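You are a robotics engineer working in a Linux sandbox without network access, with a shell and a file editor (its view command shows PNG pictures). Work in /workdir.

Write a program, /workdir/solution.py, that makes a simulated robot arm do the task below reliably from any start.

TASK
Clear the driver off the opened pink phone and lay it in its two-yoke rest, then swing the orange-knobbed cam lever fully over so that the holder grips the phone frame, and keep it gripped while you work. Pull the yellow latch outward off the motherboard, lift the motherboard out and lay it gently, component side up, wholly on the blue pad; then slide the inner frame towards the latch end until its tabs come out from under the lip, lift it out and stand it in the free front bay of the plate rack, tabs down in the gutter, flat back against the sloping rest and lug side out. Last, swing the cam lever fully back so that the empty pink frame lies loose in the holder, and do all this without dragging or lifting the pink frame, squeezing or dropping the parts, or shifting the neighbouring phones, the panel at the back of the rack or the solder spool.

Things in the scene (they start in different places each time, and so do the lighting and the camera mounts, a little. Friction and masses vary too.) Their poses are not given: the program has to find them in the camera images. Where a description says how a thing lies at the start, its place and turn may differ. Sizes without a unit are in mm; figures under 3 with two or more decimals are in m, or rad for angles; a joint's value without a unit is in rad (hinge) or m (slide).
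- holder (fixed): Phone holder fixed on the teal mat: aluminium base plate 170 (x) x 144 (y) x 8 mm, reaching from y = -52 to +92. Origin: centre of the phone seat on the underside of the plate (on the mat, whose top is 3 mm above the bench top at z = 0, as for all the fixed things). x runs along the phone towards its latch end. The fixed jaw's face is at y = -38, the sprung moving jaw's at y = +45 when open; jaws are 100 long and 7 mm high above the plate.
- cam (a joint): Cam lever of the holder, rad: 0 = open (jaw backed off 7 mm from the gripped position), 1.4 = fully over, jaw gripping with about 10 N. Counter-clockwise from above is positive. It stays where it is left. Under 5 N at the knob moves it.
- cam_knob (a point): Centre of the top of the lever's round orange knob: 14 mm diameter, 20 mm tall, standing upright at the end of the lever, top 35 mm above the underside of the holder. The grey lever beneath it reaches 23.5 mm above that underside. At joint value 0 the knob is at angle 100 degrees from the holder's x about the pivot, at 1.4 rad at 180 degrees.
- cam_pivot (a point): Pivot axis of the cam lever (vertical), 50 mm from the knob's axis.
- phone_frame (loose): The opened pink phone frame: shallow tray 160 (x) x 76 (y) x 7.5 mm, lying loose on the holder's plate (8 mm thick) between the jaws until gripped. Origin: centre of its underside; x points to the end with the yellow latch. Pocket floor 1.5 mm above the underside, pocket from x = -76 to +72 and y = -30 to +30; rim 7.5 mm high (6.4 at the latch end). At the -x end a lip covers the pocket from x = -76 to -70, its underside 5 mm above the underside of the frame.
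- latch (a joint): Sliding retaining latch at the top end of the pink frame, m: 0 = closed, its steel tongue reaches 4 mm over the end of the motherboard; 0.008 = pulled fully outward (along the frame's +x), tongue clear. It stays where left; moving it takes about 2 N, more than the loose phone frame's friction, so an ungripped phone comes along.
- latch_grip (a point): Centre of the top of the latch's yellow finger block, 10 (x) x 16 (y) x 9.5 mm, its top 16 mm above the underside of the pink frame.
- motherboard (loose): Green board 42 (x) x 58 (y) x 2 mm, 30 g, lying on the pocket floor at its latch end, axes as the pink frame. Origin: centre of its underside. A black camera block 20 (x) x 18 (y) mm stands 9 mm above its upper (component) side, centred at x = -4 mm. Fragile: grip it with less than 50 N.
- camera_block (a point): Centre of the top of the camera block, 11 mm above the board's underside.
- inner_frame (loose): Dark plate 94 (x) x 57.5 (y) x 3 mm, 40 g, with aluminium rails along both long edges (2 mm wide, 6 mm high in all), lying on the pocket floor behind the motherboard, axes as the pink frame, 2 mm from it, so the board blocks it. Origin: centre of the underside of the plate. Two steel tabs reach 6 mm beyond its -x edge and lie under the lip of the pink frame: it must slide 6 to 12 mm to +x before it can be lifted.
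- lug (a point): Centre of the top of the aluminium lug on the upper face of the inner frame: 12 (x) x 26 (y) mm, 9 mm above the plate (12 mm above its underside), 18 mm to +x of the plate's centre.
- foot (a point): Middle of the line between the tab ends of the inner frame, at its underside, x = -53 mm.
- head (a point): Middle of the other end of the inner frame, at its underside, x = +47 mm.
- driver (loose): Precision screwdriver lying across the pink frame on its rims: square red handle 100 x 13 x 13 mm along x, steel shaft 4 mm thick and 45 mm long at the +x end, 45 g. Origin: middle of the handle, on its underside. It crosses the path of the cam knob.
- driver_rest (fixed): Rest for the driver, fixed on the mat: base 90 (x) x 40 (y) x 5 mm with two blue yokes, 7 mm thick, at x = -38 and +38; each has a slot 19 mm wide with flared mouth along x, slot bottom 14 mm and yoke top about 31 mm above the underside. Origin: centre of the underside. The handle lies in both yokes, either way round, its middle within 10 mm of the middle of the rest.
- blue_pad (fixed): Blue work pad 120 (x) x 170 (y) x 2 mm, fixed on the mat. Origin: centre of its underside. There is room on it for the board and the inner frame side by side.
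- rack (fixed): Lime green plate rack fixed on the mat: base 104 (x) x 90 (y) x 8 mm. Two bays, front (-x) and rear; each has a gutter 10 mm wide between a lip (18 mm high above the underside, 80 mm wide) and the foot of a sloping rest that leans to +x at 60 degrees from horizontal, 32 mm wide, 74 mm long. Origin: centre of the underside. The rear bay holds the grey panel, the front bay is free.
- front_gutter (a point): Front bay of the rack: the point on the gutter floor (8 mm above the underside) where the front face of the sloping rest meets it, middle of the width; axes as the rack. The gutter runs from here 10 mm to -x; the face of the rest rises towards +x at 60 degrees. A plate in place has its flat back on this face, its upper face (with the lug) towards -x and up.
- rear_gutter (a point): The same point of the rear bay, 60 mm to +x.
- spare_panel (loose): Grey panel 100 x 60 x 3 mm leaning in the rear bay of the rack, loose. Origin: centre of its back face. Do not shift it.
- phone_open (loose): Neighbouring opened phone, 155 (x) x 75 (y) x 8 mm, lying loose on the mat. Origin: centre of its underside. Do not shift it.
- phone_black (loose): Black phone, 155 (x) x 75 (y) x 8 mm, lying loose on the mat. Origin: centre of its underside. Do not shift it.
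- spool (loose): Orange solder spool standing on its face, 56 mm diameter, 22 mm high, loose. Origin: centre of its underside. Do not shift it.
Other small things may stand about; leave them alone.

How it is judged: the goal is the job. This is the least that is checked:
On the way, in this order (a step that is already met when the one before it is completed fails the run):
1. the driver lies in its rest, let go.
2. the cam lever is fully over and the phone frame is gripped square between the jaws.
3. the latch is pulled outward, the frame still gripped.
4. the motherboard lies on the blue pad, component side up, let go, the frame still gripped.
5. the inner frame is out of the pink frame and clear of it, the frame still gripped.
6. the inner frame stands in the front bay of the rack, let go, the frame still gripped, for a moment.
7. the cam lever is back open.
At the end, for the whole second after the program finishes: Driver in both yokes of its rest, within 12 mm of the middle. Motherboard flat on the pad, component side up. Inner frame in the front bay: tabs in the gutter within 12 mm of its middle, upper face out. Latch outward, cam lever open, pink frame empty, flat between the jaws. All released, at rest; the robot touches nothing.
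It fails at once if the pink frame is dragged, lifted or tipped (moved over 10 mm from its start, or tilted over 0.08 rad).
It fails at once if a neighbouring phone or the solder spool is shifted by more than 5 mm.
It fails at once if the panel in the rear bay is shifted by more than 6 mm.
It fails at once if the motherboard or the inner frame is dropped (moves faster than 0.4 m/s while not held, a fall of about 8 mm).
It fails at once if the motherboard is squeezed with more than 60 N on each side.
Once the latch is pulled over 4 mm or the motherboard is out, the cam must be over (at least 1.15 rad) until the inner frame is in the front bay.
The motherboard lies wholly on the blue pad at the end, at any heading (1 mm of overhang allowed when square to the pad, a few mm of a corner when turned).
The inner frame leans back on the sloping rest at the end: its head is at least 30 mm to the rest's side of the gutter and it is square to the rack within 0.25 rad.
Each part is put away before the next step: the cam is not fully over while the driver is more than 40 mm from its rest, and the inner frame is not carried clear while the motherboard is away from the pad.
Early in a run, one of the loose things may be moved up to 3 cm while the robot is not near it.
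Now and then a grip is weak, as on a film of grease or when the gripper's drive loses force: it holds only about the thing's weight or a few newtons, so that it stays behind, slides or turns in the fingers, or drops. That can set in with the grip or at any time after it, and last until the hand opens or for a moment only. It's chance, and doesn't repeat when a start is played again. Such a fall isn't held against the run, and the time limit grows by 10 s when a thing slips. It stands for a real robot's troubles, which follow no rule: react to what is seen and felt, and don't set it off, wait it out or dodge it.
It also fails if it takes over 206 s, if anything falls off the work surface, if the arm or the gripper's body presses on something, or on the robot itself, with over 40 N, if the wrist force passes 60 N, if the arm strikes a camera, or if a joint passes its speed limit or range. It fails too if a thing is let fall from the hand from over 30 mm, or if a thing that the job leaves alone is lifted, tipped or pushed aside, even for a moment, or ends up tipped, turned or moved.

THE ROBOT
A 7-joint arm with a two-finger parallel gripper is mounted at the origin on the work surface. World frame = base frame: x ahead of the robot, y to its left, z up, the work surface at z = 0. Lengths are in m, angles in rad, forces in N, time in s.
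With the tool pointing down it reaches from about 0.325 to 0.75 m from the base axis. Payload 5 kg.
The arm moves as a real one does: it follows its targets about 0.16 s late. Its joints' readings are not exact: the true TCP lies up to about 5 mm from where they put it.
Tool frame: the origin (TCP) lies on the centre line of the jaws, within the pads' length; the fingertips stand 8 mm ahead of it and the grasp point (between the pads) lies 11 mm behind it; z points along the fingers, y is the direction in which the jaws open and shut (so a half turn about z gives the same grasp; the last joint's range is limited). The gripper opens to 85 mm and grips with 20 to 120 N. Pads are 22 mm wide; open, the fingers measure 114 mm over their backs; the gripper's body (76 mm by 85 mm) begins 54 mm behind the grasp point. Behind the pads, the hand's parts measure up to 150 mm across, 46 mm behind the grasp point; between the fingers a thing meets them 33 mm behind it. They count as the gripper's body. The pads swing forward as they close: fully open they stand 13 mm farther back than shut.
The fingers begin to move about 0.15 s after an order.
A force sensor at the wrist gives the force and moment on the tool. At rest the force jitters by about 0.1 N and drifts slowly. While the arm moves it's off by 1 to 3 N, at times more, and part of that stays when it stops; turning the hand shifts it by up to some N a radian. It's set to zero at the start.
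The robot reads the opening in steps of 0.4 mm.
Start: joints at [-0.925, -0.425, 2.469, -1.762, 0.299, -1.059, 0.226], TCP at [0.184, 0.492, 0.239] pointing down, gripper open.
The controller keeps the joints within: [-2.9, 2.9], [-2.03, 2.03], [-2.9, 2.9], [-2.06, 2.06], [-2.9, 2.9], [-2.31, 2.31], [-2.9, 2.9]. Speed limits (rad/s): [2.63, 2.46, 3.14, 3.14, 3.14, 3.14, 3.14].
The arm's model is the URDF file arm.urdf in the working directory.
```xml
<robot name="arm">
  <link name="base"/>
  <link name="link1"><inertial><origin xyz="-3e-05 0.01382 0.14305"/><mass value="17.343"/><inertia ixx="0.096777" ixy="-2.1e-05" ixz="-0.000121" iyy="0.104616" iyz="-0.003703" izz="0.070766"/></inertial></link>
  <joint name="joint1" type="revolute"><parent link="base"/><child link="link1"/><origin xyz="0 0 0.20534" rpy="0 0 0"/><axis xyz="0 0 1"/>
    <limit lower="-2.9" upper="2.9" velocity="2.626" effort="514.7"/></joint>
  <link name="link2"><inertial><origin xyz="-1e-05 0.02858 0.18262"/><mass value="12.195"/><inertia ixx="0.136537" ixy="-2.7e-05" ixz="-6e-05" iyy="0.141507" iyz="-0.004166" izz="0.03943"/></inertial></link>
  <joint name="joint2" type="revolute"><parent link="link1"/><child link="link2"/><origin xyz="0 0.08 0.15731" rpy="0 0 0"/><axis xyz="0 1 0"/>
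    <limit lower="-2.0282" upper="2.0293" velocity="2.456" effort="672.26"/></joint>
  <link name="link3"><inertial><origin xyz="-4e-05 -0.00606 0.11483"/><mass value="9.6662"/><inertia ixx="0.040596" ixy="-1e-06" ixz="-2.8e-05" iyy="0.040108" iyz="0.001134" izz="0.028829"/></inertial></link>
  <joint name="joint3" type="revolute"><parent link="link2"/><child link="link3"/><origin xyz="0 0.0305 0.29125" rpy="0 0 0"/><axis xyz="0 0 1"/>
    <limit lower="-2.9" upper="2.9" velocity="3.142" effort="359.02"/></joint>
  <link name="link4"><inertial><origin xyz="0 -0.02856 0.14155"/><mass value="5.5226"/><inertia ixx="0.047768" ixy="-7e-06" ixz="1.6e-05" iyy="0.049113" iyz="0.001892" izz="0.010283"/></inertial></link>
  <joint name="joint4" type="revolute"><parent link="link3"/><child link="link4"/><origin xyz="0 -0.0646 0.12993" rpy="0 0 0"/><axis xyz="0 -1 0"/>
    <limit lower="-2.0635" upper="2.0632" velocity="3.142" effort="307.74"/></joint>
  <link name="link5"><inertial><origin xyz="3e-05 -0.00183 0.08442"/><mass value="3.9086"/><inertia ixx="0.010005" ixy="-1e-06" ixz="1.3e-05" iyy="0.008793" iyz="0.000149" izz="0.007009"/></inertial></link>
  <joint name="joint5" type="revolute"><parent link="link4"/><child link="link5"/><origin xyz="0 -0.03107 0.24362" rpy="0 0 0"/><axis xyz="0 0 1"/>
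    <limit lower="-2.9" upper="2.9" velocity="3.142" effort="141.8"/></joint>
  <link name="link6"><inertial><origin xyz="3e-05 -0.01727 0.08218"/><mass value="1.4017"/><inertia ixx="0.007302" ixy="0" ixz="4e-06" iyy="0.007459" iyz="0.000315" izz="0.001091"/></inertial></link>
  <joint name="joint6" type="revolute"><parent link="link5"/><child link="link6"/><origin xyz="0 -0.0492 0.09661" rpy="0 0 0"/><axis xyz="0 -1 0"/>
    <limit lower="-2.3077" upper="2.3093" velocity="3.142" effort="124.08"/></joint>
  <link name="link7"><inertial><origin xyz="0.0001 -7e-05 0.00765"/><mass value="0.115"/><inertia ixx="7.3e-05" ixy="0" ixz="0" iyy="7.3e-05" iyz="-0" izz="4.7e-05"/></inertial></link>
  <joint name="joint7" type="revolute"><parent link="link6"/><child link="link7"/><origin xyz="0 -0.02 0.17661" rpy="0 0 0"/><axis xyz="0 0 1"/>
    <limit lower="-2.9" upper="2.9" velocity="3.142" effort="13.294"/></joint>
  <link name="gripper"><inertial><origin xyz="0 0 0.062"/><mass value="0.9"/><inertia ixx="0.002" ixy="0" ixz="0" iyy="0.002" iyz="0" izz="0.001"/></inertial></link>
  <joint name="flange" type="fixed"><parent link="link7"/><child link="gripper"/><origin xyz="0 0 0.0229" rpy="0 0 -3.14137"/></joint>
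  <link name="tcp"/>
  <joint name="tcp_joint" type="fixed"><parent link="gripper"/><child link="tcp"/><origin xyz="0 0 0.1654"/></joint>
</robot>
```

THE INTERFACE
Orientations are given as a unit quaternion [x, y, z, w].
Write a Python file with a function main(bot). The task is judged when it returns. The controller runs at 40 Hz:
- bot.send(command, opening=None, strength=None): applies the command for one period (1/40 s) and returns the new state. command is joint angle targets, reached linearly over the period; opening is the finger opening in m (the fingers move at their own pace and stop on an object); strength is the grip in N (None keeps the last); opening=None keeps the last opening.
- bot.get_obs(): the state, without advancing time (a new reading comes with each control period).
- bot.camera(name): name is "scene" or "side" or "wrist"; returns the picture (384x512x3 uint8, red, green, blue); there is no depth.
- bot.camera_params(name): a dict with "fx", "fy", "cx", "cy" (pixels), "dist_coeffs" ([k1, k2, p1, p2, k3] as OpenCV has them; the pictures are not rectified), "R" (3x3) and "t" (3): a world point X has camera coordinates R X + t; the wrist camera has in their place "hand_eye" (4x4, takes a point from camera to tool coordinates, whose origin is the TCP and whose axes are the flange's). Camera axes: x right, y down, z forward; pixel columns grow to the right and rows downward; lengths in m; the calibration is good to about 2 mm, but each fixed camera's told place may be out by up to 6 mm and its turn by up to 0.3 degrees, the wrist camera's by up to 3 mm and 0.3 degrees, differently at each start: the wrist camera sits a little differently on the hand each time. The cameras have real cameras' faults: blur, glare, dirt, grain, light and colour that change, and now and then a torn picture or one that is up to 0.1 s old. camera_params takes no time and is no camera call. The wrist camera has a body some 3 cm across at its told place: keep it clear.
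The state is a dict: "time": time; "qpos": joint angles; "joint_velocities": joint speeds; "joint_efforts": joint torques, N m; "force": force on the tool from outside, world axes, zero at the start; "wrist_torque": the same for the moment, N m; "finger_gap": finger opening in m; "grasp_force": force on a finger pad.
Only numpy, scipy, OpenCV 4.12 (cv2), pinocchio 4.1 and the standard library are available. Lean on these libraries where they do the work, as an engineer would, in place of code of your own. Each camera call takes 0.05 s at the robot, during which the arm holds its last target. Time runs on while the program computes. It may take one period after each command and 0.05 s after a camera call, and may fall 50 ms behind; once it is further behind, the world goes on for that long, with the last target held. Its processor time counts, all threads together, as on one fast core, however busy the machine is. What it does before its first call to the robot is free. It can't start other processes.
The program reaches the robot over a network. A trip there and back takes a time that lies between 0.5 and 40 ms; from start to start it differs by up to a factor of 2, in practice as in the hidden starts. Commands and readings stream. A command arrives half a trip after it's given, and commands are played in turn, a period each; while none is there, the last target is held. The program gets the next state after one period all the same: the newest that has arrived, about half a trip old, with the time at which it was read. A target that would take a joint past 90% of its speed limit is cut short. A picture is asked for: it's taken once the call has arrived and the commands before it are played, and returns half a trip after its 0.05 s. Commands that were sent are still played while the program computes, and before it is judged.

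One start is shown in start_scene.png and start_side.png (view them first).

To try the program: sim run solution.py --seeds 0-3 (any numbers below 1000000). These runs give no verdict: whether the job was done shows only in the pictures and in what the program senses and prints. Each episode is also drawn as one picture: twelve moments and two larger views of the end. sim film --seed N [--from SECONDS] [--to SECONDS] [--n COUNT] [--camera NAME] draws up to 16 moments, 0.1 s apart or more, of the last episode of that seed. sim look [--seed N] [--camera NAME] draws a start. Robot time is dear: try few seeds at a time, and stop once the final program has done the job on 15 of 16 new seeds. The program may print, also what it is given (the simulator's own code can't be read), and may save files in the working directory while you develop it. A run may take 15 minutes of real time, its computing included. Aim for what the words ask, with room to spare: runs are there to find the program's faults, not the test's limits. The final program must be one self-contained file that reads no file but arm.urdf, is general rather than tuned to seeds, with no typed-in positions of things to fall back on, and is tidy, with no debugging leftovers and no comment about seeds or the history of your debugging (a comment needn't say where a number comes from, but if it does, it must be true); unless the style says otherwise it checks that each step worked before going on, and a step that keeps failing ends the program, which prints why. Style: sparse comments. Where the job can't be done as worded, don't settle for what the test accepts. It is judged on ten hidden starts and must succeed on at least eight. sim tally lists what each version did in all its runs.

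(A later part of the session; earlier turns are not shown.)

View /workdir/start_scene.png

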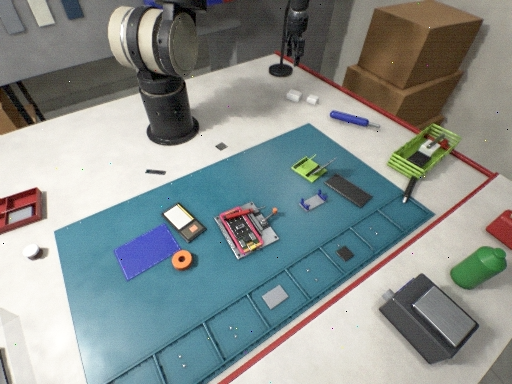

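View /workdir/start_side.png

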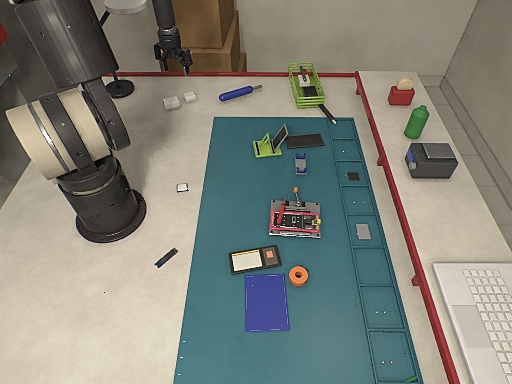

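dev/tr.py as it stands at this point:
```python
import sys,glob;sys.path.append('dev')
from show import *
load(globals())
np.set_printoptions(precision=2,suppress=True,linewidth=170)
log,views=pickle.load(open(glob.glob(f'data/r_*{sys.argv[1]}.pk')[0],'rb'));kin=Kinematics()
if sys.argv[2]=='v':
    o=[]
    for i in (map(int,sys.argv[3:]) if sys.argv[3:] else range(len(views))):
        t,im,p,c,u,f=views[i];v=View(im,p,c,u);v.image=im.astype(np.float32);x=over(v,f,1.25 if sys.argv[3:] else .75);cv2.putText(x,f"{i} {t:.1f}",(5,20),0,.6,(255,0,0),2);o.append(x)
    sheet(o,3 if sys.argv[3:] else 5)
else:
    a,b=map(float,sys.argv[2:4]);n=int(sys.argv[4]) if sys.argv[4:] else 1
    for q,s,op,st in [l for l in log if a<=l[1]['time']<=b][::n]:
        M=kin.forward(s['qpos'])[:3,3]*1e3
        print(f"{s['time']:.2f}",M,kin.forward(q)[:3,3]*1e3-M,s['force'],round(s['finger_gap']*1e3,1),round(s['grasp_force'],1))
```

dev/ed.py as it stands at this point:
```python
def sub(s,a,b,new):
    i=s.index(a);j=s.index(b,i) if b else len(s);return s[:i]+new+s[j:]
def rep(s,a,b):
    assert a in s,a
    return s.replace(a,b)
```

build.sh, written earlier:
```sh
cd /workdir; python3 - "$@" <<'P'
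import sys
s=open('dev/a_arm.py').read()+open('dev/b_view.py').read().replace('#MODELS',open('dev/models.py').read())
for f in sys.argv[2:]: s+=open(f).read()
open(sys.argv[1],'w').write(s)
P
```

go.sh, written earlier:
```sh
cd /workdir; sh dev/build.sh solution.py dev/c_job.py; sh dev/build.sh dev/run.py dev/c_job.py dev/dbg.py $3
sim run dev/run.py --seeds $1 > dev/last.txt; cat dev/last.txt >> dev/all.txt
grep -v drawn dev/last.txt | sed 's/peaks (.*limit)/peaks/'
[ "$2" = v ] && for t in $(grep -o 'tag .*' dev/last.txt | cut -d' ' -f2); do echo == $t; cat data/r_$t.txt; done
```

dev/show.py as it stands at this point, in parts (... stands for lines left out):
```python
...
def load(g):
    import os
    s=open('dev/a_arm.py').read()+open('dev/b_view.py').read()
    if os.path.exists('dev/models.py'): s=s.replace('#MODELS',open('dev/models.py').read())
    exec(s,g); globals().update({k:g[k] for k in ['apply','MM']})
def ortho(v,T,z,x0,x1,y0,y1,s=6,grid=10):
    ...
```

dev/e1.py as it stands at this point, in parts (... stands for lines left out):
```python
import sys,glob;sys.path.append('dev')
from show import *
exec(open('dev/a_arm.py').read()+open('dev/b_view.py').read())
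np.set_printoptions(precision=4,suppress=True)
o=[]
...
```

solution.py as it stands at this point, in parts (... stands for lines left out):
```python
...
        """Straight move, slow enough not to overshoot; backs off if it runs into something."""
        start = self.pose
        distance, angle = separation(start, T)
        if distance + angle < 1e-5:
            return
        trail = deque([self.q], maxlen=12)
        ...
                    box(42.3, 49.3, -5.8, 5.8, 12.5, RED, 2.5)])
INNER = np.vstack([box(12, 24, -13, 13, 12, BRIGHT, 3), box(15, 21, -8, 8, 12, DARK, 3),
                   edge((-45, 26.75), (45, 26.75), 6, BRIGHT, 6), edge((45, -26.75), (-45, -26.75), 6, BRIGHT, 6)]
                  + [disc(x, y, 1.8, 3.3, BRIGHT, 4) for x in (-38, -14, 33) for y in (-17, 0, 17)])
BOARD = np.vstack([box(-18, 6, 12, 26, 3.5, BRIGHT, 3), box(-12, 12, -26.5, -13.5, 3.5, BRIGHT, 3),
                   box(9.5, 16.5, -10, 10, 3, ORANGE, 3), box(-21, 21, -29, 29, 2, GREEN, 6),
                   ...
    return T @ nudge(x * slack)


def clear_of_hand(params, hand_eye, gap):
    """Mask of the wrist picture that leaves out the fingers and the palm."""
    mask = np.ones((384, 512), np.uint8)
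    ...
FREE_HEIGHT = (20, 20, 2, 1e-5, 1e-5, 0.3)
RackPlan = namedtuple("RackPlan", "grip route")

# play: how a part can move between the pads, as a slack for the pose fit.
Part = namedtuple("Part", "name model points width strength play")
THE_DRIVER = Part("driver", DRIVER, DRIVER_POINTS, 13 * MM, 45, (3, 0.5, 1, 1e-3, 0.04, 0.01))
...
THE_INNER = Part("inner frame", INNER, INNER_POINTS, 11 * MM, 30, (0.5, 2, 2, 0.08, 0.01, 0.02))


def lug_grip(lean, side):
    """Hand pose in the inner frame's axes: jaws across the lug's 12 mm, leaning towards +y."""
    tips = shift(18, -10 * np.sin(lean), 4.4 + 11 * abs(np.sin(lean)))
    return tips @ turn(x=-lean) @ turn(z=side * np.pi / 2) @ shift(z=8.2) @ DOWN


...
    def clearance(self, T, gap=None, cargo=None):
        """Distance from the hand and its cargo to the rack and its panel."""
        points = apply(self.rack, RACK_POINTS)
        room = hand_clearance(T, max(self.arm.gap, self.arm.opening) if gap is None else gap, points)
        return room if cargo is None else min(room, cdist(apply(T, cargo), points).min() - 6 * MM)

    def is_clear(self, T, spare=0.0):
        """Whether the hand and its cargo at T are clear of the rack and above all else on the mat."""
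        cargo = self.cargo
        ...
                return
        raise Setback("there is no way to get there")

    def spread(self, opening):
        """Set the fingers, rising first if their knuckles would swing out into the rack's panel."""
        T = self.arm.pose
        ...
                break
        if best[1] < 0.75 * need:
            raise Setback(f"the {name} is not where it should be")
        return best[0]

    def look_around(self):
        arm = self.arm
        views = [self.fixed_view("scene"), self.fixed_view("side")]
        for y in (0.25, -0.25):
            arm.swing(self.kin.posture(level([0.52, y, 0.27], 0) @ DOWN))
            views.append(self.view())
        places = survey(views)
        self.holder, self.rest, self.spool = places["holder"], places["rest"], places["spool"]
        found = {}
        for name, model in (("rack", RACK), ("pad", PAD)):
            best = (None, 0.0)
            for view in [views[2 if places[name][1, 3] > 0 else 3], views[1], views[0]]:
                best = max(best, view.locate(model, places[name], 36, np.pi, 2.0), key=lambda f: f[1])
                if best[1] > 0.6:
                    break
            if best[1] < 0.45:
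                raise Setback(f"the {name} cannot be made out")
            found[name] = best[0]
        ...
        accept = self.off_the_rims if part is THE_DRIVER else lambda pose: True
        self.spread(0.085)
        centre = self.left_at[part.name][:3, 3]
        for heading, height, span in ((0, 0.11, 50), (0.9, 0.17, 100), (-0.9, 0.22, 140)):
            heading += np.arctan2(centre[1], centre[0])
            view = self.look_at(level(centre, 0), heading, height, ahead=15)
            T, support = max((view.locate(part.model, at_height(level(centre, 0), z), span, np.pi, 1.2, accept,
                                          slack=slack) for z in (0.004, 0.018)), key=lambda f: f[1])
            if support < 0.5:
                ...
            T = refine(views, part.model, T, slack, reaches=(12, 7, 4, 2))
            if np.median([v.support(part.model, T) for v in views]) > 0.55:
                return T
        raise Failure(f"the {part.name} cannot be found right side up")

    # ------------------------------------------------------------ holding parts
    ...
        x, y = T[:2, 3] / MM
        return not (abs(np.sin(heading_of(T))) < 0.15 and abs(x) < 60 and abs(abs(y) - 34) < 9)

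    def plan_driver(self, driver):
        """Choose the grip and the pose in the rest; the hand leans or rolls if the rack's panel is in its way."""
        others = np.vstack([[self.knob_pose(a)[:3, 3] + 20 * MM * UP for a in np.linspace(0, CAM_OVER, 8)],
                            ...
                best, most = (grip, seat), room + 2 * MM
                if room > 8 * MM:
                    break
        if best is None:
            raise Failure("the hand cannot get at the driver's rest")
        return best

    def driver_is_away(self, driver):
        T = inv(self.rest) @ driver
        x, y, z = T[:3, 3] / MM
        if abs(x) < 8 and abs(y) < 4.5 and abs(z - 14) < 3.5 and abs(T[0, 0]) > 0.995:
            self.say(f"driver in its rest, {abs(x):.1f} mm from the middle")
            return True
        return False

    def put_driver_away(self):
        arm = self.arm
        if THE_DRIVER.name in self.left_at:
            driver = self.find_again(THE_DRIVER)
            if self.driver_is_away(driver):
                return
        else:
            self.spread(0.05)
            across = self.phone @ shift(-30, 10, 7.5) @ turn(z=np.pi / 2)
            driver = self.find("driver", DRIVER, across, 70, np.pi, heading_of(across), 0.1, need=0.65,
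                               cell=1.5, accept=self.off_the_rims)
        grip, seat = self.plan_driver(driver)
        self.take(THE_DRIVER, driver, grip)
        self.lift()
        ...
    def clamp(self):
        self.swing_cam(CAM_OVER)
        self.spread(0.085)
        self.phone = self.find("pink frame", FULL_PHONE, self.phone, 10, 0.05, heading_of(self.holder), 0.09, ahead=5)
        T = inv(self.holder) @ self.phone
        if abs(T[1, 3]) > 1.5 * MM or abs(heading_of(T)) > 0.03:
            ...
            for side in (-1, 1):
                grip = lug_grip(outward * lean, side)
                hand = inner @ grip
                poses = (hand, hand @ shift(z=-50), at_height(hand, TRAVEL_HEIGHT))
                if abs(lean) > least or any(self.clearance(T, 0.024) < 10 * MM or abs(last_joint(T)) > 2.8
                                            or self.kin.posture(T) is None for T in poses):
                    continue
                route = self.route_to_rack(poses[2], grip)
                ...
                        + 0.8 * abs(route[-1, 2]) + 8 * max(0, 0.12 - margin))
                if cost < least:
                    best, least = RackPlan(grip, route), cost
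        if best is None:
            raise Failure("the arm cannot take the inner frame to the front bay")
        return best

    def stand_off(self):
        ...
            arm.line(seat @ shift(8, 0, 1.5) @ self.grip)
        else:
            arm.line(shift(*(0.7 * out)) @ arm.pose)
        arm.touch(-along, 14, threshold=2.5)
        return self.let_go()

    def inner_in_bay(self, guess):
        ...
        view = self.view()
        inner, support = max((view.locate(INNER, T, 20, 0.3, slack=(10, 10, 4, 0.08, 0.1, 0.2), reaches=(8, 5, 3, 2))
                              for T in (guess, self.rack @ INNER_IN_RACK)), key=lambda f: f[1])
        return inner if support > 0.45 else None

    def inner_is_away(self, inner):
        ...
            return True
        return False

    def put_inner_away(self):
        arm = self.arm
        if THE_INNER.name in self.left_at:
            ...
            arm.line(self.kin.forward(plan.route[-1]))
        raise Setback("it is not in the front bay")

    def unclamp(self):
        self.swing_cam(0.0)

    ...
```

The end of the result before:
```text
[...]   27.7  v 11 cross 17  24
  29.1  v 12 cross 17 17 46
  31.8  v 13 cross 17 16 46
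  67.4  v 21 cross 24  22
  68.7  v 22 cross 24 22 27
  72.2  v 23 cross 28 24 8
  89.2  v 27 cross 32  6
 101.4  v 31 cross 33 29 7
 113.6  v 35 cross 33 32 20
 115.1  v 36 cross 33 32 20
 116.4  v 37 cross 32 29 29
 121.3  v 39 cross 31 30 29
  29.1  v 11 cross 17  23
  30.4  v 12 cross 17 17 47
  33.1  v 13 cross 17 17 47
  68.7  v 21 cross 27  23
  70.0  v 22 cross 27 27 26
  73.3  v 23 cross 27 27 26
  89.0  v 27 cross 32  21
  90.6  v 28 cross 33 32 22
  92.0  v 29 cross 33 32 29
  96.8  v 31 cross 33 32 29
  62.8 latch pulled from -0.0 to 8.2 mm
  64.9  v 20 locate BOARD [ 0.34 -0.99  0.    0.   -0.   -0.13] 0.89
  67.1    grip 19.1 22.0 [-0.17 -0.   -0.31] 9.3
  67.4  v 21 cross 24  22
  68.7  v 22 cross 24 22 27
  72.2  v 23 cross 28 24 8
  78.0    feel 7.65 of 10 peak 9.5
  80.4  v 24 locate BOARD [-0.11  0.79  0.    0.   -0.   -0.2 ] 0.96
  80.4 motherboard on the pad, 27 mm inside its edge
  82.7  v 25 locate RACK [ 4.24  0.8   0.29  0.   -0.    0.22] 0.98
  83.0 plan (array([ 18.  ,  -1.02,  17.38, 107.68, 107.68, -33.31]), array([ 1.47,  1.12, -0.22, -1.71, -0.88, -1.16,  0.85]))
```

```bash
cd /workdir; cat > dev/inj.py <<'E'

_main2=main
def main(bot):
    rng=np.random.default_rng(int(abs(bot.camera_params("side")["t"][0])*1e7))
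    J=[];i0=Job.__init__
    def init(s,b): i0(s,b);J.append(s)
    Job.__init__=init
    todo={n:rng.uniform(.15,.98) for n in rng.permutation(["driver","motherboard"])[:1].tolist()+["inner frame"]};st=dict(n=0,w=0);print(todo)
    class B:
        def __getattr__(s,k): return getattr(bot,k)
        def send(s,q,o,f):
            j=J[0]
            if j.part and j.arm.held_width and j.part.name in todo:
                goal={"driver":j.rest,"motherboard":j.pad,"inner frame":j.rack}[j.part.name]
                d=lambda T:np.linalg.norm((T-j.picked_at)[:2,3])
                if d(j.arm.pose)>todo[j.part.name]*d(goal): del todo[j.part.name];st.update(n=8,w=j.part.width+.003)
            if st['n']>0: st['n']-=1;o=st['w']
            return bot.send(q,o,f)
    _main2(B())
E
sh dev/go.sh 105 q dev/inj.py
```

```text
seed 105: ran (159.48 s, 2.26 s of it while the program computed)
  peaks: {'wrist_N': 18.03, 'joint_speed': 0.59}
  printed:
    {'motherboard': 0.8605207817008241, 'inner frame': 0.7553012587492557}
      42.8 s  driver in its rest, 0.1 mm from the middle
      56.8 s  cam at 1.43 rad
      69.2 s  latch pulled from -0.7 to 7.7 mm
      78.3 s  motherboard: it slipped out of the fingers
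      99.5 s  motherboard on the pad, 26 mm inside its edge
     114.1 s  inner frame: it slipped out of the fingers
     142.3 s  inner frame in the front bay, 1.5 mm from the middle, 0.03 rad off square
     157.8 s  cam at -0.06 rad
     157.8 s  done
    tag 50_13_56197 weak [78, 113, 114]
1 run
```

```bash
cd /workdir; sh dev/go.sh 106-109 q dev/inj.py
```

```text
seed 106: ran (180.04 s, 4.86 s of it while the program computed)
  peaks: {'wrist_N': 17.47, 'joint_speed': 0.71}
  printed:
    {'motherboard': 0.7706416976187519, 'inner frame': 0.16640155944238014}
      36.6 s  driver in its rest, 0.4 mm from the middle
      50.2 s  cam at 1.43 rad
      62.4 s  latch pulled from -0.4 to 8.3 mm
      68.3 s  motherboard: the grip is weak
      86.3 s  motherboard: it slipped out of the fingers
     107.8 s  motherboard on the pad, 26 mm inside its edge
     123.2 s  inner frame: it slipped out of the fingers
     152.8 s  inner frame: it is not in the front bay
     178.3 s  giving up: the inner frame cannot be found right side up
    tag 55_-4_31711 weak [67, 86, 122, 123]
seed 107: ran (115.0 s, 1.48 s of it while the program computed)
  peaks: {'wrist_N': 17.57, 'joint_speed': 0.59}
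  printed:
    {'driver': 0.8343425223180431, 'inner frame': 0.8458162718854965}
      32.1 s  driver: it slipped out of the fingers
      52.9 s  driver in its rest, 0.3 mm from the middle
      65.6 s  cam at 1.42 rad
      77.5 s  latch pulled from 0.9 to 8.4 mm
      93.5 s  motherboard on the pad, 26 mm inside its edge
     106.7 s  inner frame: it slipped out of the fingers
     113.3 s  giving up: the arm cannot take the inner frame to the front bay
    tag 61_-5_11517 weak [31, 32, 106]
seed 108: ran (153.42 s, 1.84 s of it while the program computed)
  peaks: {'wrist_N': 17.84, 'joint_speed': 0.59}
  printed:
    {'driver': 0.423334172588109, 'inner frame': 0.6230296848569209}
      32.1 s  driver: it slipped out of the fingers
      52.6 s  driver in its rest, 0.5 mm from the middle
      65.6 s  cam at 1.42 rad
      77.7 s  latch pulled from -0.2 to 8.1 mm
      93.1 s  motherboard on the pad, 26 mm inside its edge
     107.7 s  inner frame: it slipped out of the fingers
     137.4 s  inner frame in the front bay, 0.5 mm from the middle, 0.03 rad off square
     151.8 s  cam at -0.03 rad
     151.8 s  done
    tag 54_-7_70396 weak [31, 32, 44, 107]
seed 109: ran (152.3 s, 1.99 s of it while the program computed)
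  peaks: {'wrist_N': 21.2, 'joint_speed': 0.59}
  printed:
    {'driver': 0.8793369480629295, 'inner frame': 0.5328705391111702}
      32.2 s  driver: it slipped out of the fingers
      53.1 s  driver in its rest, 0.7 mm from the middle
      65.8 s  cam at 1.43 rad
      78.3 s  latch pulled from -0.1 to 8.2 mm
      94.6 s  motherboard on the pad, 26 mm inside its edge
     107.5 s  inner frame: it slipped out of the fingers
     136.4 s  inner frame in the front bay, 0.4 mm from the middle, 0.02 rad off square
     150.6 s  cam at -0.04 rad
     150.6 s  done
    tag 48_8_77588 weak [31, 32, 107]
4 run
```

```bash
cd /workdir; sed -n '/inner frame: it slip/,$p' data/r_*31711.txt; sed -n '/motherboard on/,$p' data/r_*11517.txt; python3 dev/tr.py 31711 v 37 38 39 40 41 42 43 44 45; cp dev/m.png dev/m2.png; python3 dev/tr.py 11517 v -3 -2 -1
```

View /workdir/dev/m2.png

View /workdir/dev/m.png

```text
 123.2 inner frame: it slipped out of the fingers
 126.7  v 40 locate INNER [ 38.18 -51.58  -2.3    8.58   7.87 178.18] 0.62
 126.9  v 40 locate INNER [ 41.53 -48.51  -3.43  -1.59   0.06 177.19] 0.59
 129.9 plan (array([ 18.  ,  -1.02,  17.38, 107.68, 107.68, -33.31]), array([ 1.51,  1.08, -0.11, -1.73, -0.86, -1.26,  0.91]))
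 137.5    feel None of 14 peak 1.6
 137.9    grip 10.0 18.5 [ 1.25  0.1  -2.13] 2.4
 138.2  v 43 cross 20 8 19
 139.5  v 44 cross 21 12 28
 144.5  v 45 locate RACK [-0.7  -1.   -2.62  0.   -0.   -0.06] 0.73
 144.8  v 46 cross 20 9 28
 148.5    feel 4.48 of 10 peak 4.8
 151.3    feel 3.02 of 14 peak 6.3
 153.0  v 47 locate INNER [ 3.59 -4.76  0.04 -3.34  2.63  5.01] 0.45
 153.1  v 47 locate INNER [ 8.78 -7.23 -0.48 -6.65 -1.44 10.6 ] 0.4
 153.1 inner frame: it is not in the front bay
 160.6  v 48 locate INNER [  33.45   38.38   -7.57   -3.75   18.9  -173.28] 0.38
 160.8  v 48 locate INNER [-36.1    0.39   2.08   1.2    4.38  92.01] 0.56
 166.1  v 51 locate INNER [ 15.49 -22.62  19.82  -0.31  -1.   178.8 ] 0.48
 166.4  v 51 locate INNER [ 14.98 -21.45   8.08   4.01  24.84 176.34] 0.52
 174.4  v 54 locate INNER [   2.21    9.17    9.75  -16.68   24.83 -174.29] 0.58
 175.1  v 54 locate INNER [   6.58   -6.31   11.04  -12.29  -26.72 -175.01] 0.55
 178.5 giving up: the inner frame cannot be found right side up
  93.6 motherboard on the pad, 26 mm inside its edge
  95.9  v 30 locate RACK [-0.43 -0.64  1.14 -0.   -0.   -0.54] 0.99
  96.0 plan (array([  18.  ,    0.36,   14.62, -121.26,  121.26,   12.17]), array([-1.09,  0.84,  0.06, -1.92,  1.77, -0.89, -1.04]))
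  98.4  v 31 locate INNER [ 0.67 -0.59  0.    0.   -0.   -0.26] 1.0
 100.8    grip 11.1 22.3 [-1.12  0.35  7.73] 8.8
 101.1  v 32 cross 31  22
 102.7  v 33 cross 31 31 22
 104.0  v 34 cross 31 31 31
 106.7 inner frame: it slipped out of the fingers
 110.5  v 35 locate INNER [-10.83  30.74  13.34 -12.33  11.46   2.56] 1.0
 110.6  v 35 locate INNER [-9.48 33.13  5.08  3.61 10.08  0.74] 0.68
 113.5 giving up: the arm cannot take the inner frame to the front bay
```

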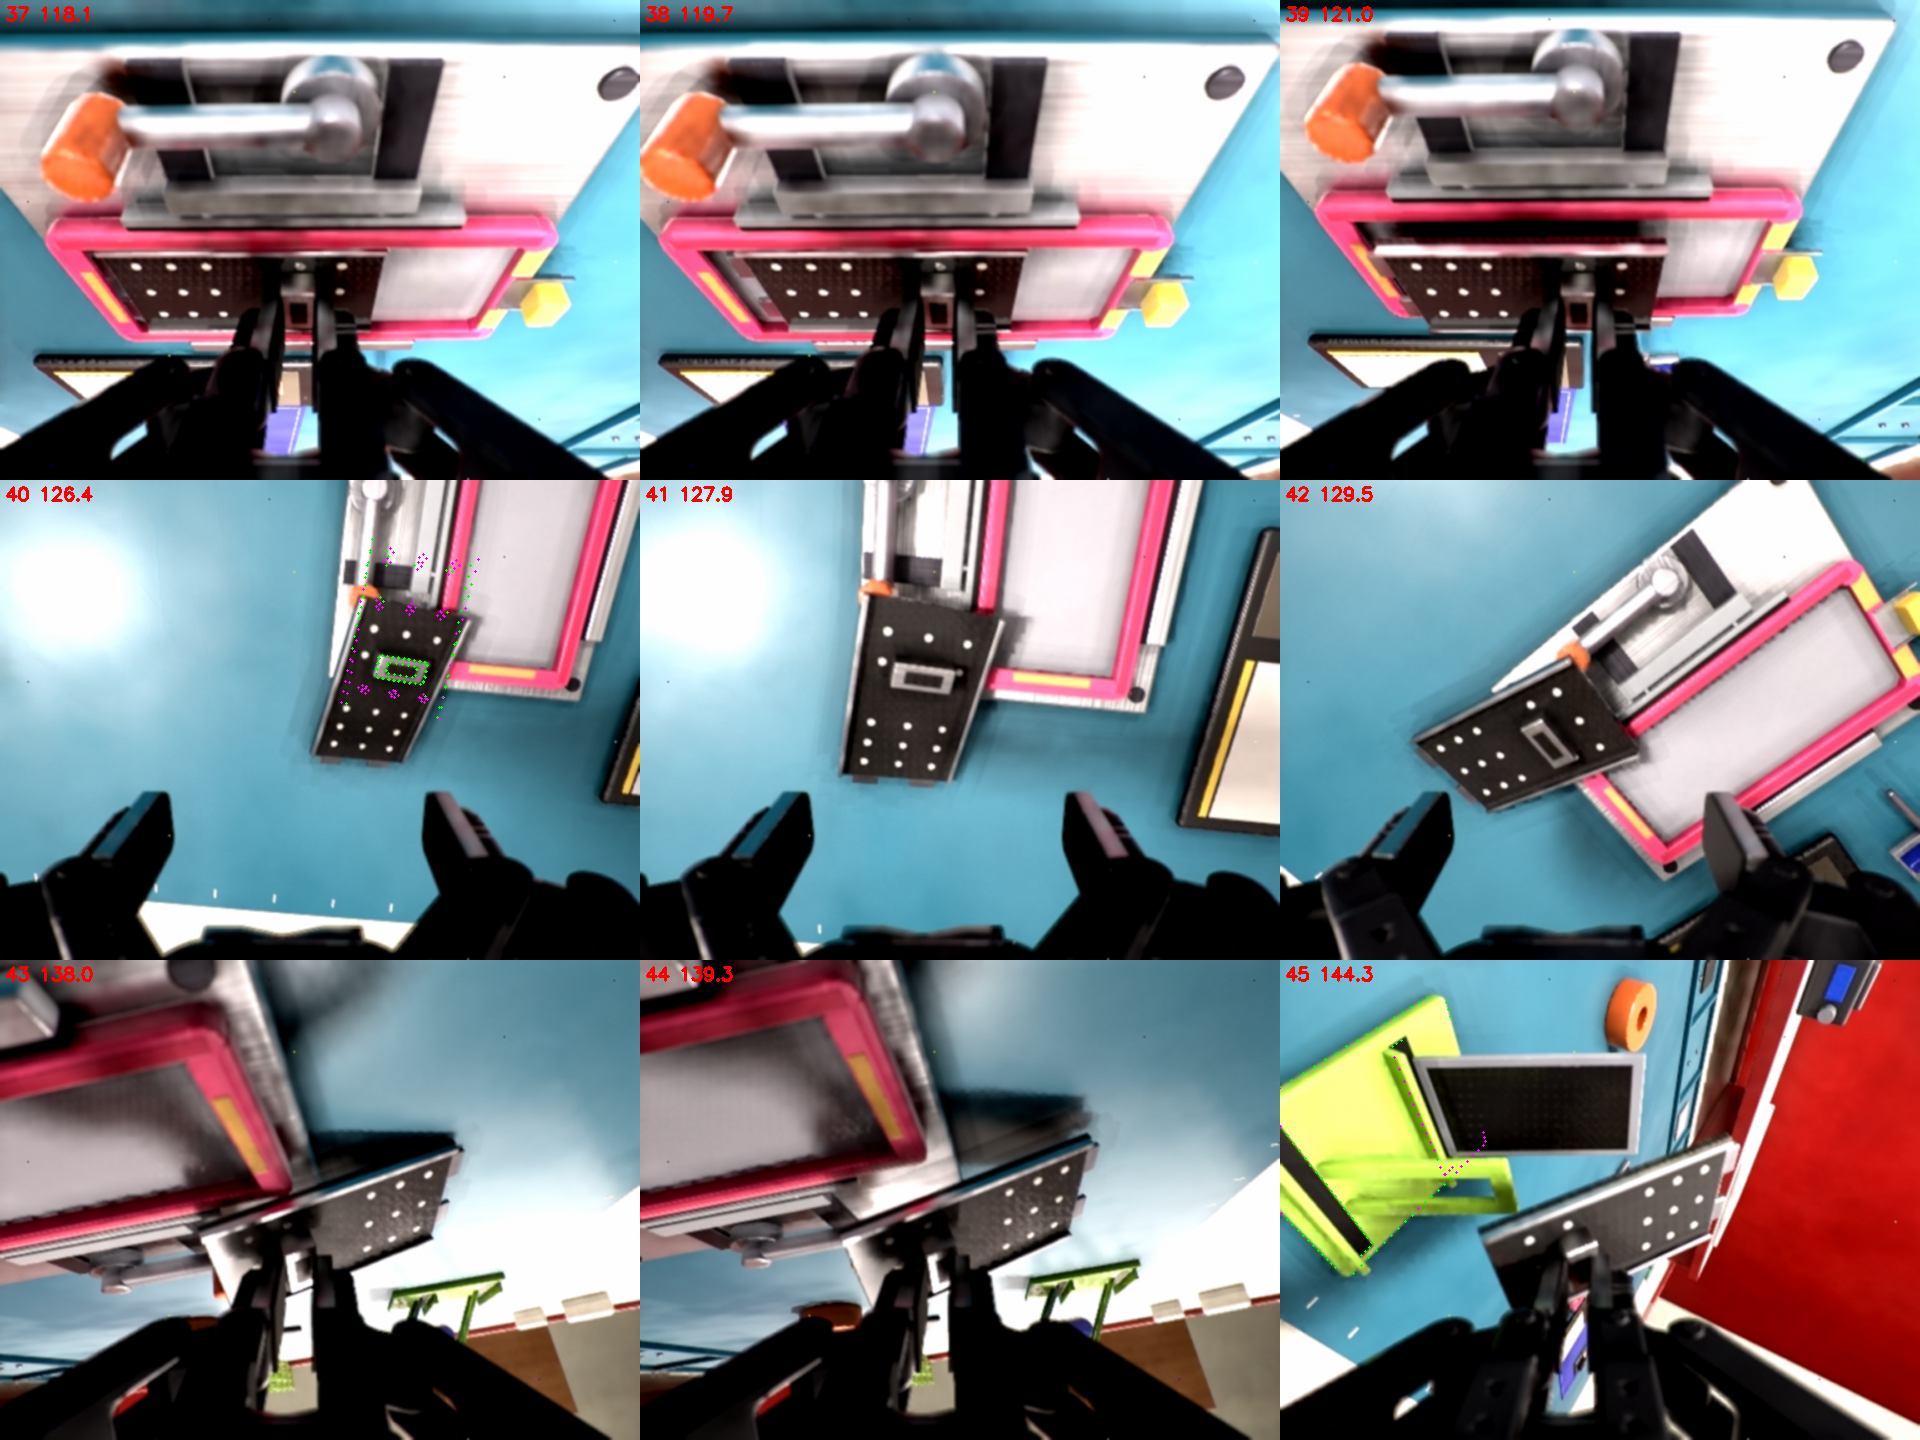

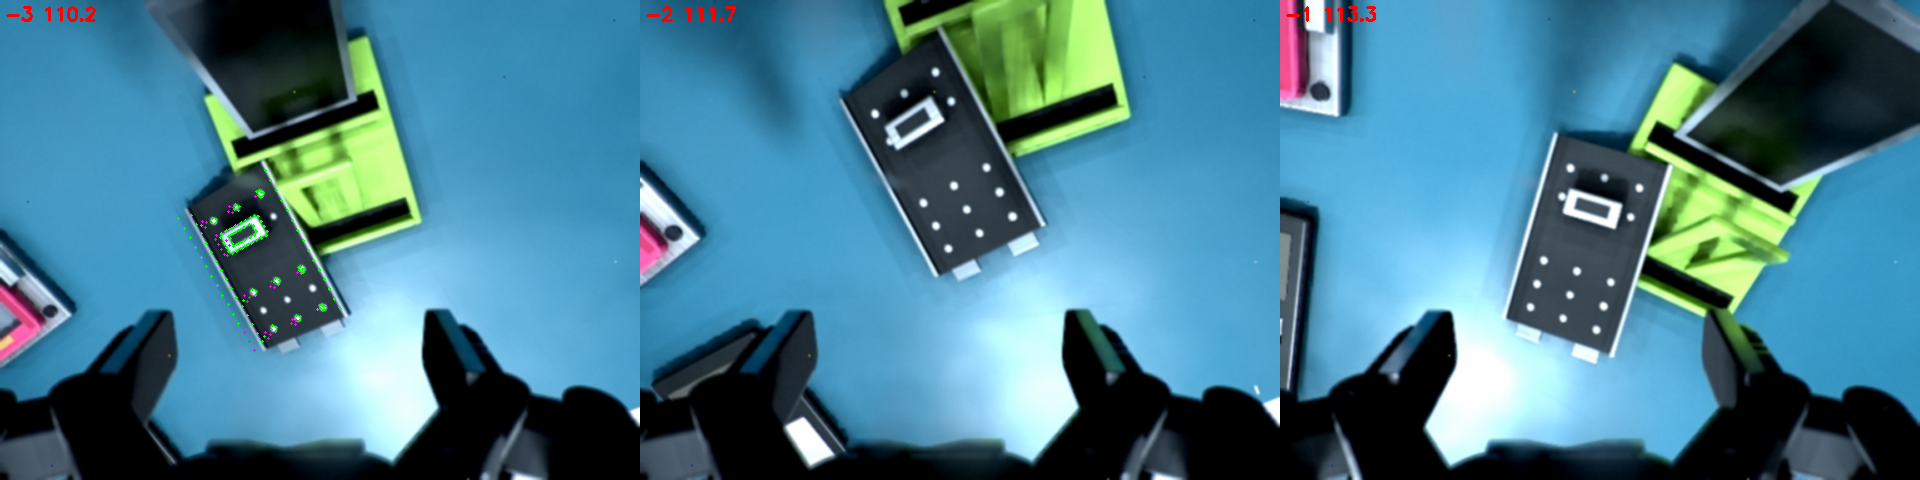

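```bash
cd /workdir; python3 - <<'E'
import sys,re;sys.path.append('dev')
from ed import *
s=open('dev/models.py').read()
s=rep(s,"for x in (-38, -14, 33)","for x in (-38, -26, -14, 33)");open('dev/models.py','w').write(s)
s=open('dev/b_view.py').read()
s=rep(s,"def clear_of_hand(",'''def fit_tilted(views, model, T, anchor, slack):
    """Fit a pose to several views, trying other tilts and the other way round about the anchor point."""
    def support(P):
        return np.mean([view.support(model, P) for view in views])

    fits = [refine(views, model, T, slack, reaches=(12, 7, 4, 2))]
    if support(fits[0]) < 0.85:
        tilts = np.linspace(-0.6, 0.6, 9)
        others = [fits[0] @ anchor @ turn(x=roll, y=pitch) @ turn(z=flip) @ inv(anchor)
                  for roll, pitch, flip in product(tilts if slack[3] > 0.01 else [0], tilts, (0, np.pi))]
        fits += [refine(views, model, P, slack, reaches=(8, 5, 3, 2)) for P in sorted(others, key=support)[-5:]]
    best = max(fits, key=support)
    return best, np.median([view.support(model, best) for view in views])


def clear_of_hand(''')
open('dev/b_view.py','w').write(s)
s=open('dev/c_job.py').read()
s=sub(s,"# play: how","\n\n\ndef lug_grip",'''# top: the top of what is gripped; play: how the part can move between the pads, as a slack for the pose fit.
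Part = namedtuple("Part", "name model points top width strength play")
THE_DRIVER = Part("driver", DRIVER, DRIVER_POINTS, shift(-3, 0, 13), 13 * MM, 45, (3, 0.5, 1, 1e-3, 0.04, 0.01))
THE_BOARD = Part("motherboard", BOARD, BOARD_POINTS, shift(-4, 0, 11), 20 * MM, 26, (0.5, 2, 1.5, 0.06, 0.01, 0.02))
THE_INNER = Part("inner frame", INNER, INNER_POINTS, shift(18, 0, 12), 11 * MM, 30, (0.5, 2, 2, 0.08, 0.03, 0.02))''')
s=sub(s,"    def is_clear(","    def spread(",'''    def is_clear(self, T, spare=0.0, cargo=None):
        """Whether the hand and its cargo at T are clear of the rack and above all else on the mat."""
        cargo = self.cargo if cargo is None else cargo
        lowest = T[2, 3] - 14 * MM if cargo is None else apply(T, cargo)[:, 2].min()
        return lowest > 43 * MM + spare and self.clearance(T, cargo=cargo) > 12 * MM + spare

    def clear_above(self, T, cargo=None):
        while not self.is_clear(T, 4 * MM, cargo):
            T = shift(z=5) @ T
        return T

    def travel(self, T):
        """Go to T, or as little above it as is clear, climbing over the rack if need be."""
        arm, kin = self.arm, self.kin
        now, T = self.clear_above(arm.pose), self.clear_above(T)
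        qa = qb = None
        for z in np.arange(0.0, 0.2, 0.012) + min(now[2, 3], T[2, 3]):
            higher_a = kin.follow(arm.q, at_height(now, max(z, now[2, 3])), 3)
            higher_b = kin.posture(at_height(T, max(z, T[2, 3])))
            qa, qb = qa if higher_a is None else higher_a, qb if higher_b is None else higher_b
            if qa is None or qb is None:
                break
            if all(self.is_clear(kin.forward(q)) for q in np.linspace(qa, qb, 31)):
                arm.line(kin.forward(qa), 0.5)
                arm.swing(qb, gentle=self.cargo is not None)
                arm.line(T)
                return
        raise Setback("there is no way to get there")

''')
s=rep(s,'''        room = hand_clearance(T, max(self.arm.gap, self.arm.opening) if gap is None else gap, points)''','''        if gap is None:
            gap = max(self.arm.gap, self.arm.opening) if cargo is None else 0.024
        room = hand_clearance(T, gap, points)''')
s=sub(s,"            T, support = max((view.locate(part.model","        raise Failure(f\"the {part.name} cannot be found",'''            T, support = max((view.locate(part.model, at_height(level(centre, 0), z), span, np.pi, cell, accept,
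                                          slack=slack) for z in (0.004, 0.02)), key=lambda f: f[1])
            if support < 0.45:
                continue
            views = [view, self.look_at(T, heading, 0.08, ahead=50), self.look_at(T, heading + 0.8, 0.08, ahead=10)]
            T, support = fit_tilted(views, part.model, T, part.top, slack)
            if support > (0.72 if part is THE_INNER else 0.6):
                return T
''')
s=rep(s,"for heading, height, span in ((0, 0.11, 50), (0.9, 0.17, 100), (-0.9, 0.22, 140)):","for heading, height, span, cell in ((0, 0.11, 55, 1.2), (0.9, 0.17, 100, 1.4), (-0.9, 0.22, 140, 1.6)):")
s=rep(s,'''        if THE_DRIVER.name in self.left_at:
            driver = self.find_again(THE_DRIVER)
            if self.driver_is_away(driver):
                return
        else:
            self.spread(0.05)
            across = self.phone @ shift(-30, 10, 7.5) @ turn(z=np.pi / 2)
            driver = self.find("driver", DRIVER, across, 70, np.pi, heading_of(across), 0.1, need=0.65,
                               cell=1.5, accept=self.off_the_rims)
''','''        driver = self.find_driver()
        if self.driver_is_away(driver):
            return
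''')
s=rep(s,"    def plan_driver(",'''    def find_driver(self):
        """One view will do if it lies squarely on both rims, where its height is known."""
        if THE_DRIVER.name not in self.left_at:
            self.spread(0.05)
            across = self.left_at[THE_DRIVER.name] = self.phone @ shift(-30, 10, 7.5) @ turn(z=np.pi / 2)
            driver = self.find("driver", DRIVER, across, 70, np.pi, heading_of(across), 0.1, need=0.65,
                               cell=1.5, accept=self.off_the_rims)
            x, y, _ = (inv(self.phone) @ driver)[:3, 3] / MM
            if -76 < x < -24 and abs(y) < 26:
                del self.left_at[THE_DRIVER.name]
                return driver
        return self.find_again(THE_DRIVER)

    def plan_driver(''')
s=rep(s,"poses = (hand, hand @ shift(z=-50), at_height(hand, TRAVEL_HEIGHT))","poses = (hand, hand @ shift(z=-50), self.clear_above(hand, apply(inv(grip), INNER_POINTS)))")
s=rep(s,"any(self.clearance(T, 0.024) < 10 * MM or abs(last_joint(T)) > 2.8\n","hand[2, 2] > -0.66:\n                    continue\n                if any(self.clearance(T, 0.024) < 10 * MM or abs(last_joint(T)) > 2.8\n")
s=rep(s,"                                            or self.kin.posture(T) is None for","                       or self.kin.posture(T) is None for")
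s=rep(s,'''        if best is None:
            raise Failure("the arm cannot take the inner frame to the front bay")
        return best
''','''        return best

    def free_inner(self, inner):
        """Pick the inner frame up any way that fits and lay it on the pad."""
        def room(grip):
            poses = [inner @ grip, inner @ grip @ shift(z=-30), inner @ grip @ shift(z=-60), shift(z=40) @ inner @ grip]
            if poses[0][2, 2] > -0.66 or any(self.kin.posture(T) is None for T in poses):
                return 0.0
            return min(10 * MM, *(self.clearance(T, 0.022) for T in poses))

        grip = max((lug_grip(lean, side) for lean in (0, 0.3, -0.3, 0.6, -0.6) for side in (-1, 1)), key=room)
        if room(grip) <= 0:
            raise Failure("the hand cannot get at the inner frame")
        self.take(THE_INNER, inner, grip)
        self.lift()
        self.arm.line(self.clear_above(self.arm.pose))
        raise Setback("it must be gripped afresh on the pad")
''')
s=sub(s,"    def put_inner_away(","    def unclamp(",'''    def take_inner(self):
        """Grip the lug, slide the tabs out from under the lip if they are there, and lift."""
        arm = self.arm
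        if THE_INNER.name in self.left_at:
            inner = self.find_again(THE_INNER)
            plan = self.plan_rack(inner) or self.free_inner(inner)
        else:
            self.spread(0.06)
            guess = self.phone @ INNER_IN_PHONE
            plan = self.plan_rack(guess)
            if plan is None:
                raise Failure("the arm cannot take the inner frame to the front bay")
            inner = self.find("inner frame", INNER, guess, 14, 0.05, heading_of(guess @ plan.grip), ahead=40)
        self.take(THE_INNER, inner @ shift(0.5), plan.grip)
        in_phone = inv(self.phone) @ inner
        slide = INNER_FREE - in_phone[0, 3] / MM
        if np.less(separation(in_phone, INNER_IN_PHONE), (12 * MM, 0.06)).all() and slide > 0:
            arm.line(shift(*(slide * self.phone[:3, 0])) @ arm.pose, 0.03)
            self.picked_at = arm.pose
            if self.check_grip() or arm.grip_is_weak:
                raise Setback("the grip is weak")
        self.lift()
        return plan

    def carry_to_rack(self, route):
        arm = self.arm
        arm.line(at_height(arm.pose, self.kin.forward(route[0])[2, 3]))
        self.way_back = route
        try:
            arm.swing(*route[2:], gentle=True)
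        except Setback:
            # Lost over the bay, it may be leaning there, which is best seen from the end of the route.
            if separation(arm.pose, self.kin.forward(route[-1]))[1] > 0.3:
                raise
            self.let_go()
            arm.swing(route[-1])
        # The joints' errors differ in this posture, so the rack is measured again from it.
        rack, support = self.view().locate(RACK, self.rack, 10, 0, slack=(4, 4, 2, 1e-5, 1e-5, 0.01))
        if support > 0.4 and separation(rack, self.rack)[0] < 9 * MM:
            self.rack = rack

    def put_inner_away(self):
        arm = self.arm
        plan = self.take_inner()
        self.carry_to_rack(plan.route)
        for _ in range(3):
            try:
                if self.part:
                    self.check_grip()
                    self.lower_into_bay()
            except Setback:
                if arm.held_width:
                    raise
            inner = self.inner_in_bay(self.let_go() if self.part else self.left_at[THE_INNER.name])
            if inner is None:
                break
            if self.inner_is_away(inner):
                self.back_out()
                return
            self.say("inner frame: it stands askew in the bay")
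            arm.line(inner @ shift(z=14) @ plan.grip)
            arm.touch(-inner[:3, 2], 13, speed=6.0)
            self.hold(THE_INNER, inv(inner) @ arm.pose)
            arm.line(shift(z=20) @ arm.pose, 0.15)
            arm.line(self.kin.forward(plan.route[-1]))
        raise Setback("it is not in the front bay")

''')
s=rep(s,"        arm.touch(-along, 14, threshold=2.5)\n        return self.let_go()\n","        arm.touch(-along, 14, threshold=2.5)\n")
s=rep(s,"return inner if support > 0.45 else None","return inner if support > 0.6 else None")
s=rep(s,"FULL_PHONE, self.phone, 10, 0.05,","FULL_PHONE, self.phone, 35, 0.05,")
open('dev/c_job.py','w').write(s)
s=open('dev/a_arm.py').read();s=rep(s,"distance + angle < 1e-5","distance + angle < 1e-4");open('dev/a_arm.py','w').write(s)
E
sh dev/build.sh solution.py dev/c_job.py; cat > dev/e6.py <<'E'
import sys,glob,time;sys.path.append('dev')
from show import *
load(globals())
np.set_printoptions(precision=2,suppress=True,linewidth=170)
log,views=pickle.load(open(glob.glob(f'data/r_*31711.pk')[0],'rb'))
V=[View(*views[i][1:5]) for i in (40,41,42)]
for m,T in views[40][5]:
    t=time.time();P,s=fit_tilted(V,INNER,T,shift(18,0,12),(20,20,10,.15,.15,.3));print(s,P[:3,3],pin.log3(P[:3,:3]),time.time()-t)
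E
python3 dev/e6.py; python3 dev/dry.py 400 | cut -c1-200 | tail -n +13;  sh dev/go.sh 106,107 q dev/inj.py
```

```text
1.0 [0.47 0.02 0.02] [ 0.23 -0.3  -0.11] 0.8185830116271973
1.0 [0.47 0.02 0.02] [ 0.23 -0.3  -0.11] 0.7435464859008789
330 ['put_driver_away: there is no way to get there approach travel'] 15 put_driver_away 0.41 0.34 1.9 17 [ 0.48 -0.11  0.49 -0.26 -0.23  0.6  -0.31] [((0.55), (0.13), 0.4)]
fails 1 vmax 1.9 t [78. 87.]
seed 106: ran (176.13 s, 3.23 s of it while the program computed)
  peaks: {'wrist_N': 17.46, 'joint_speed': 0.59}
  printed:
    {'motherboard': 0.7706416976187519, 'inner frame': 0.16640155944238014}
      36.6 s  driver in its rest, 0.3 mm from the middle
      50.2 s  cam at 1.43 rad
      62.4 s  latch pulled from -0.4 to 8.0 mm
      67.0 s  motherboard: the grip is weak
      82.6 s  motherboard: it slipped out of the fingers
     104.1 s  motherboard on the pad, 26 mm inside its edge
     114.3 s  inner frame: the grip is weak
     131.8 s  inner frame: it slipped out of the fingers
     160.0 s  inner frame in the front bay, 1.8 mm from the middle, 0.04 rad off square
     174.4 s  cam at -0.04 rad
     174.4 s  done
    tag 55_-4_45538 weak [67, 82, 114, 131]
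seed 107: ran (66.37 s, 1.71 s of it while the program computed)
  peaks: {'wrist_N': 15.68, 'joint_speed': 0.59}
  printed:
    {'driver': 0.8343425223180431, 'inner frame': 0.8458162718854965}
      32.3 s  driver: it slipped out of the fingers
      42.4 s  driver: the fingers closed to 5 mm instead of 13 mm
      52.7 s  driver: the fingers closed to 4 mm instead of 13 mm
      64.0 s  driver: the fingers closed to 7 mm instead of 13 mm
      65.0 s  giving up: driver failed 4 times
    tag 61_-5_51224 weak [32]
2 run
```

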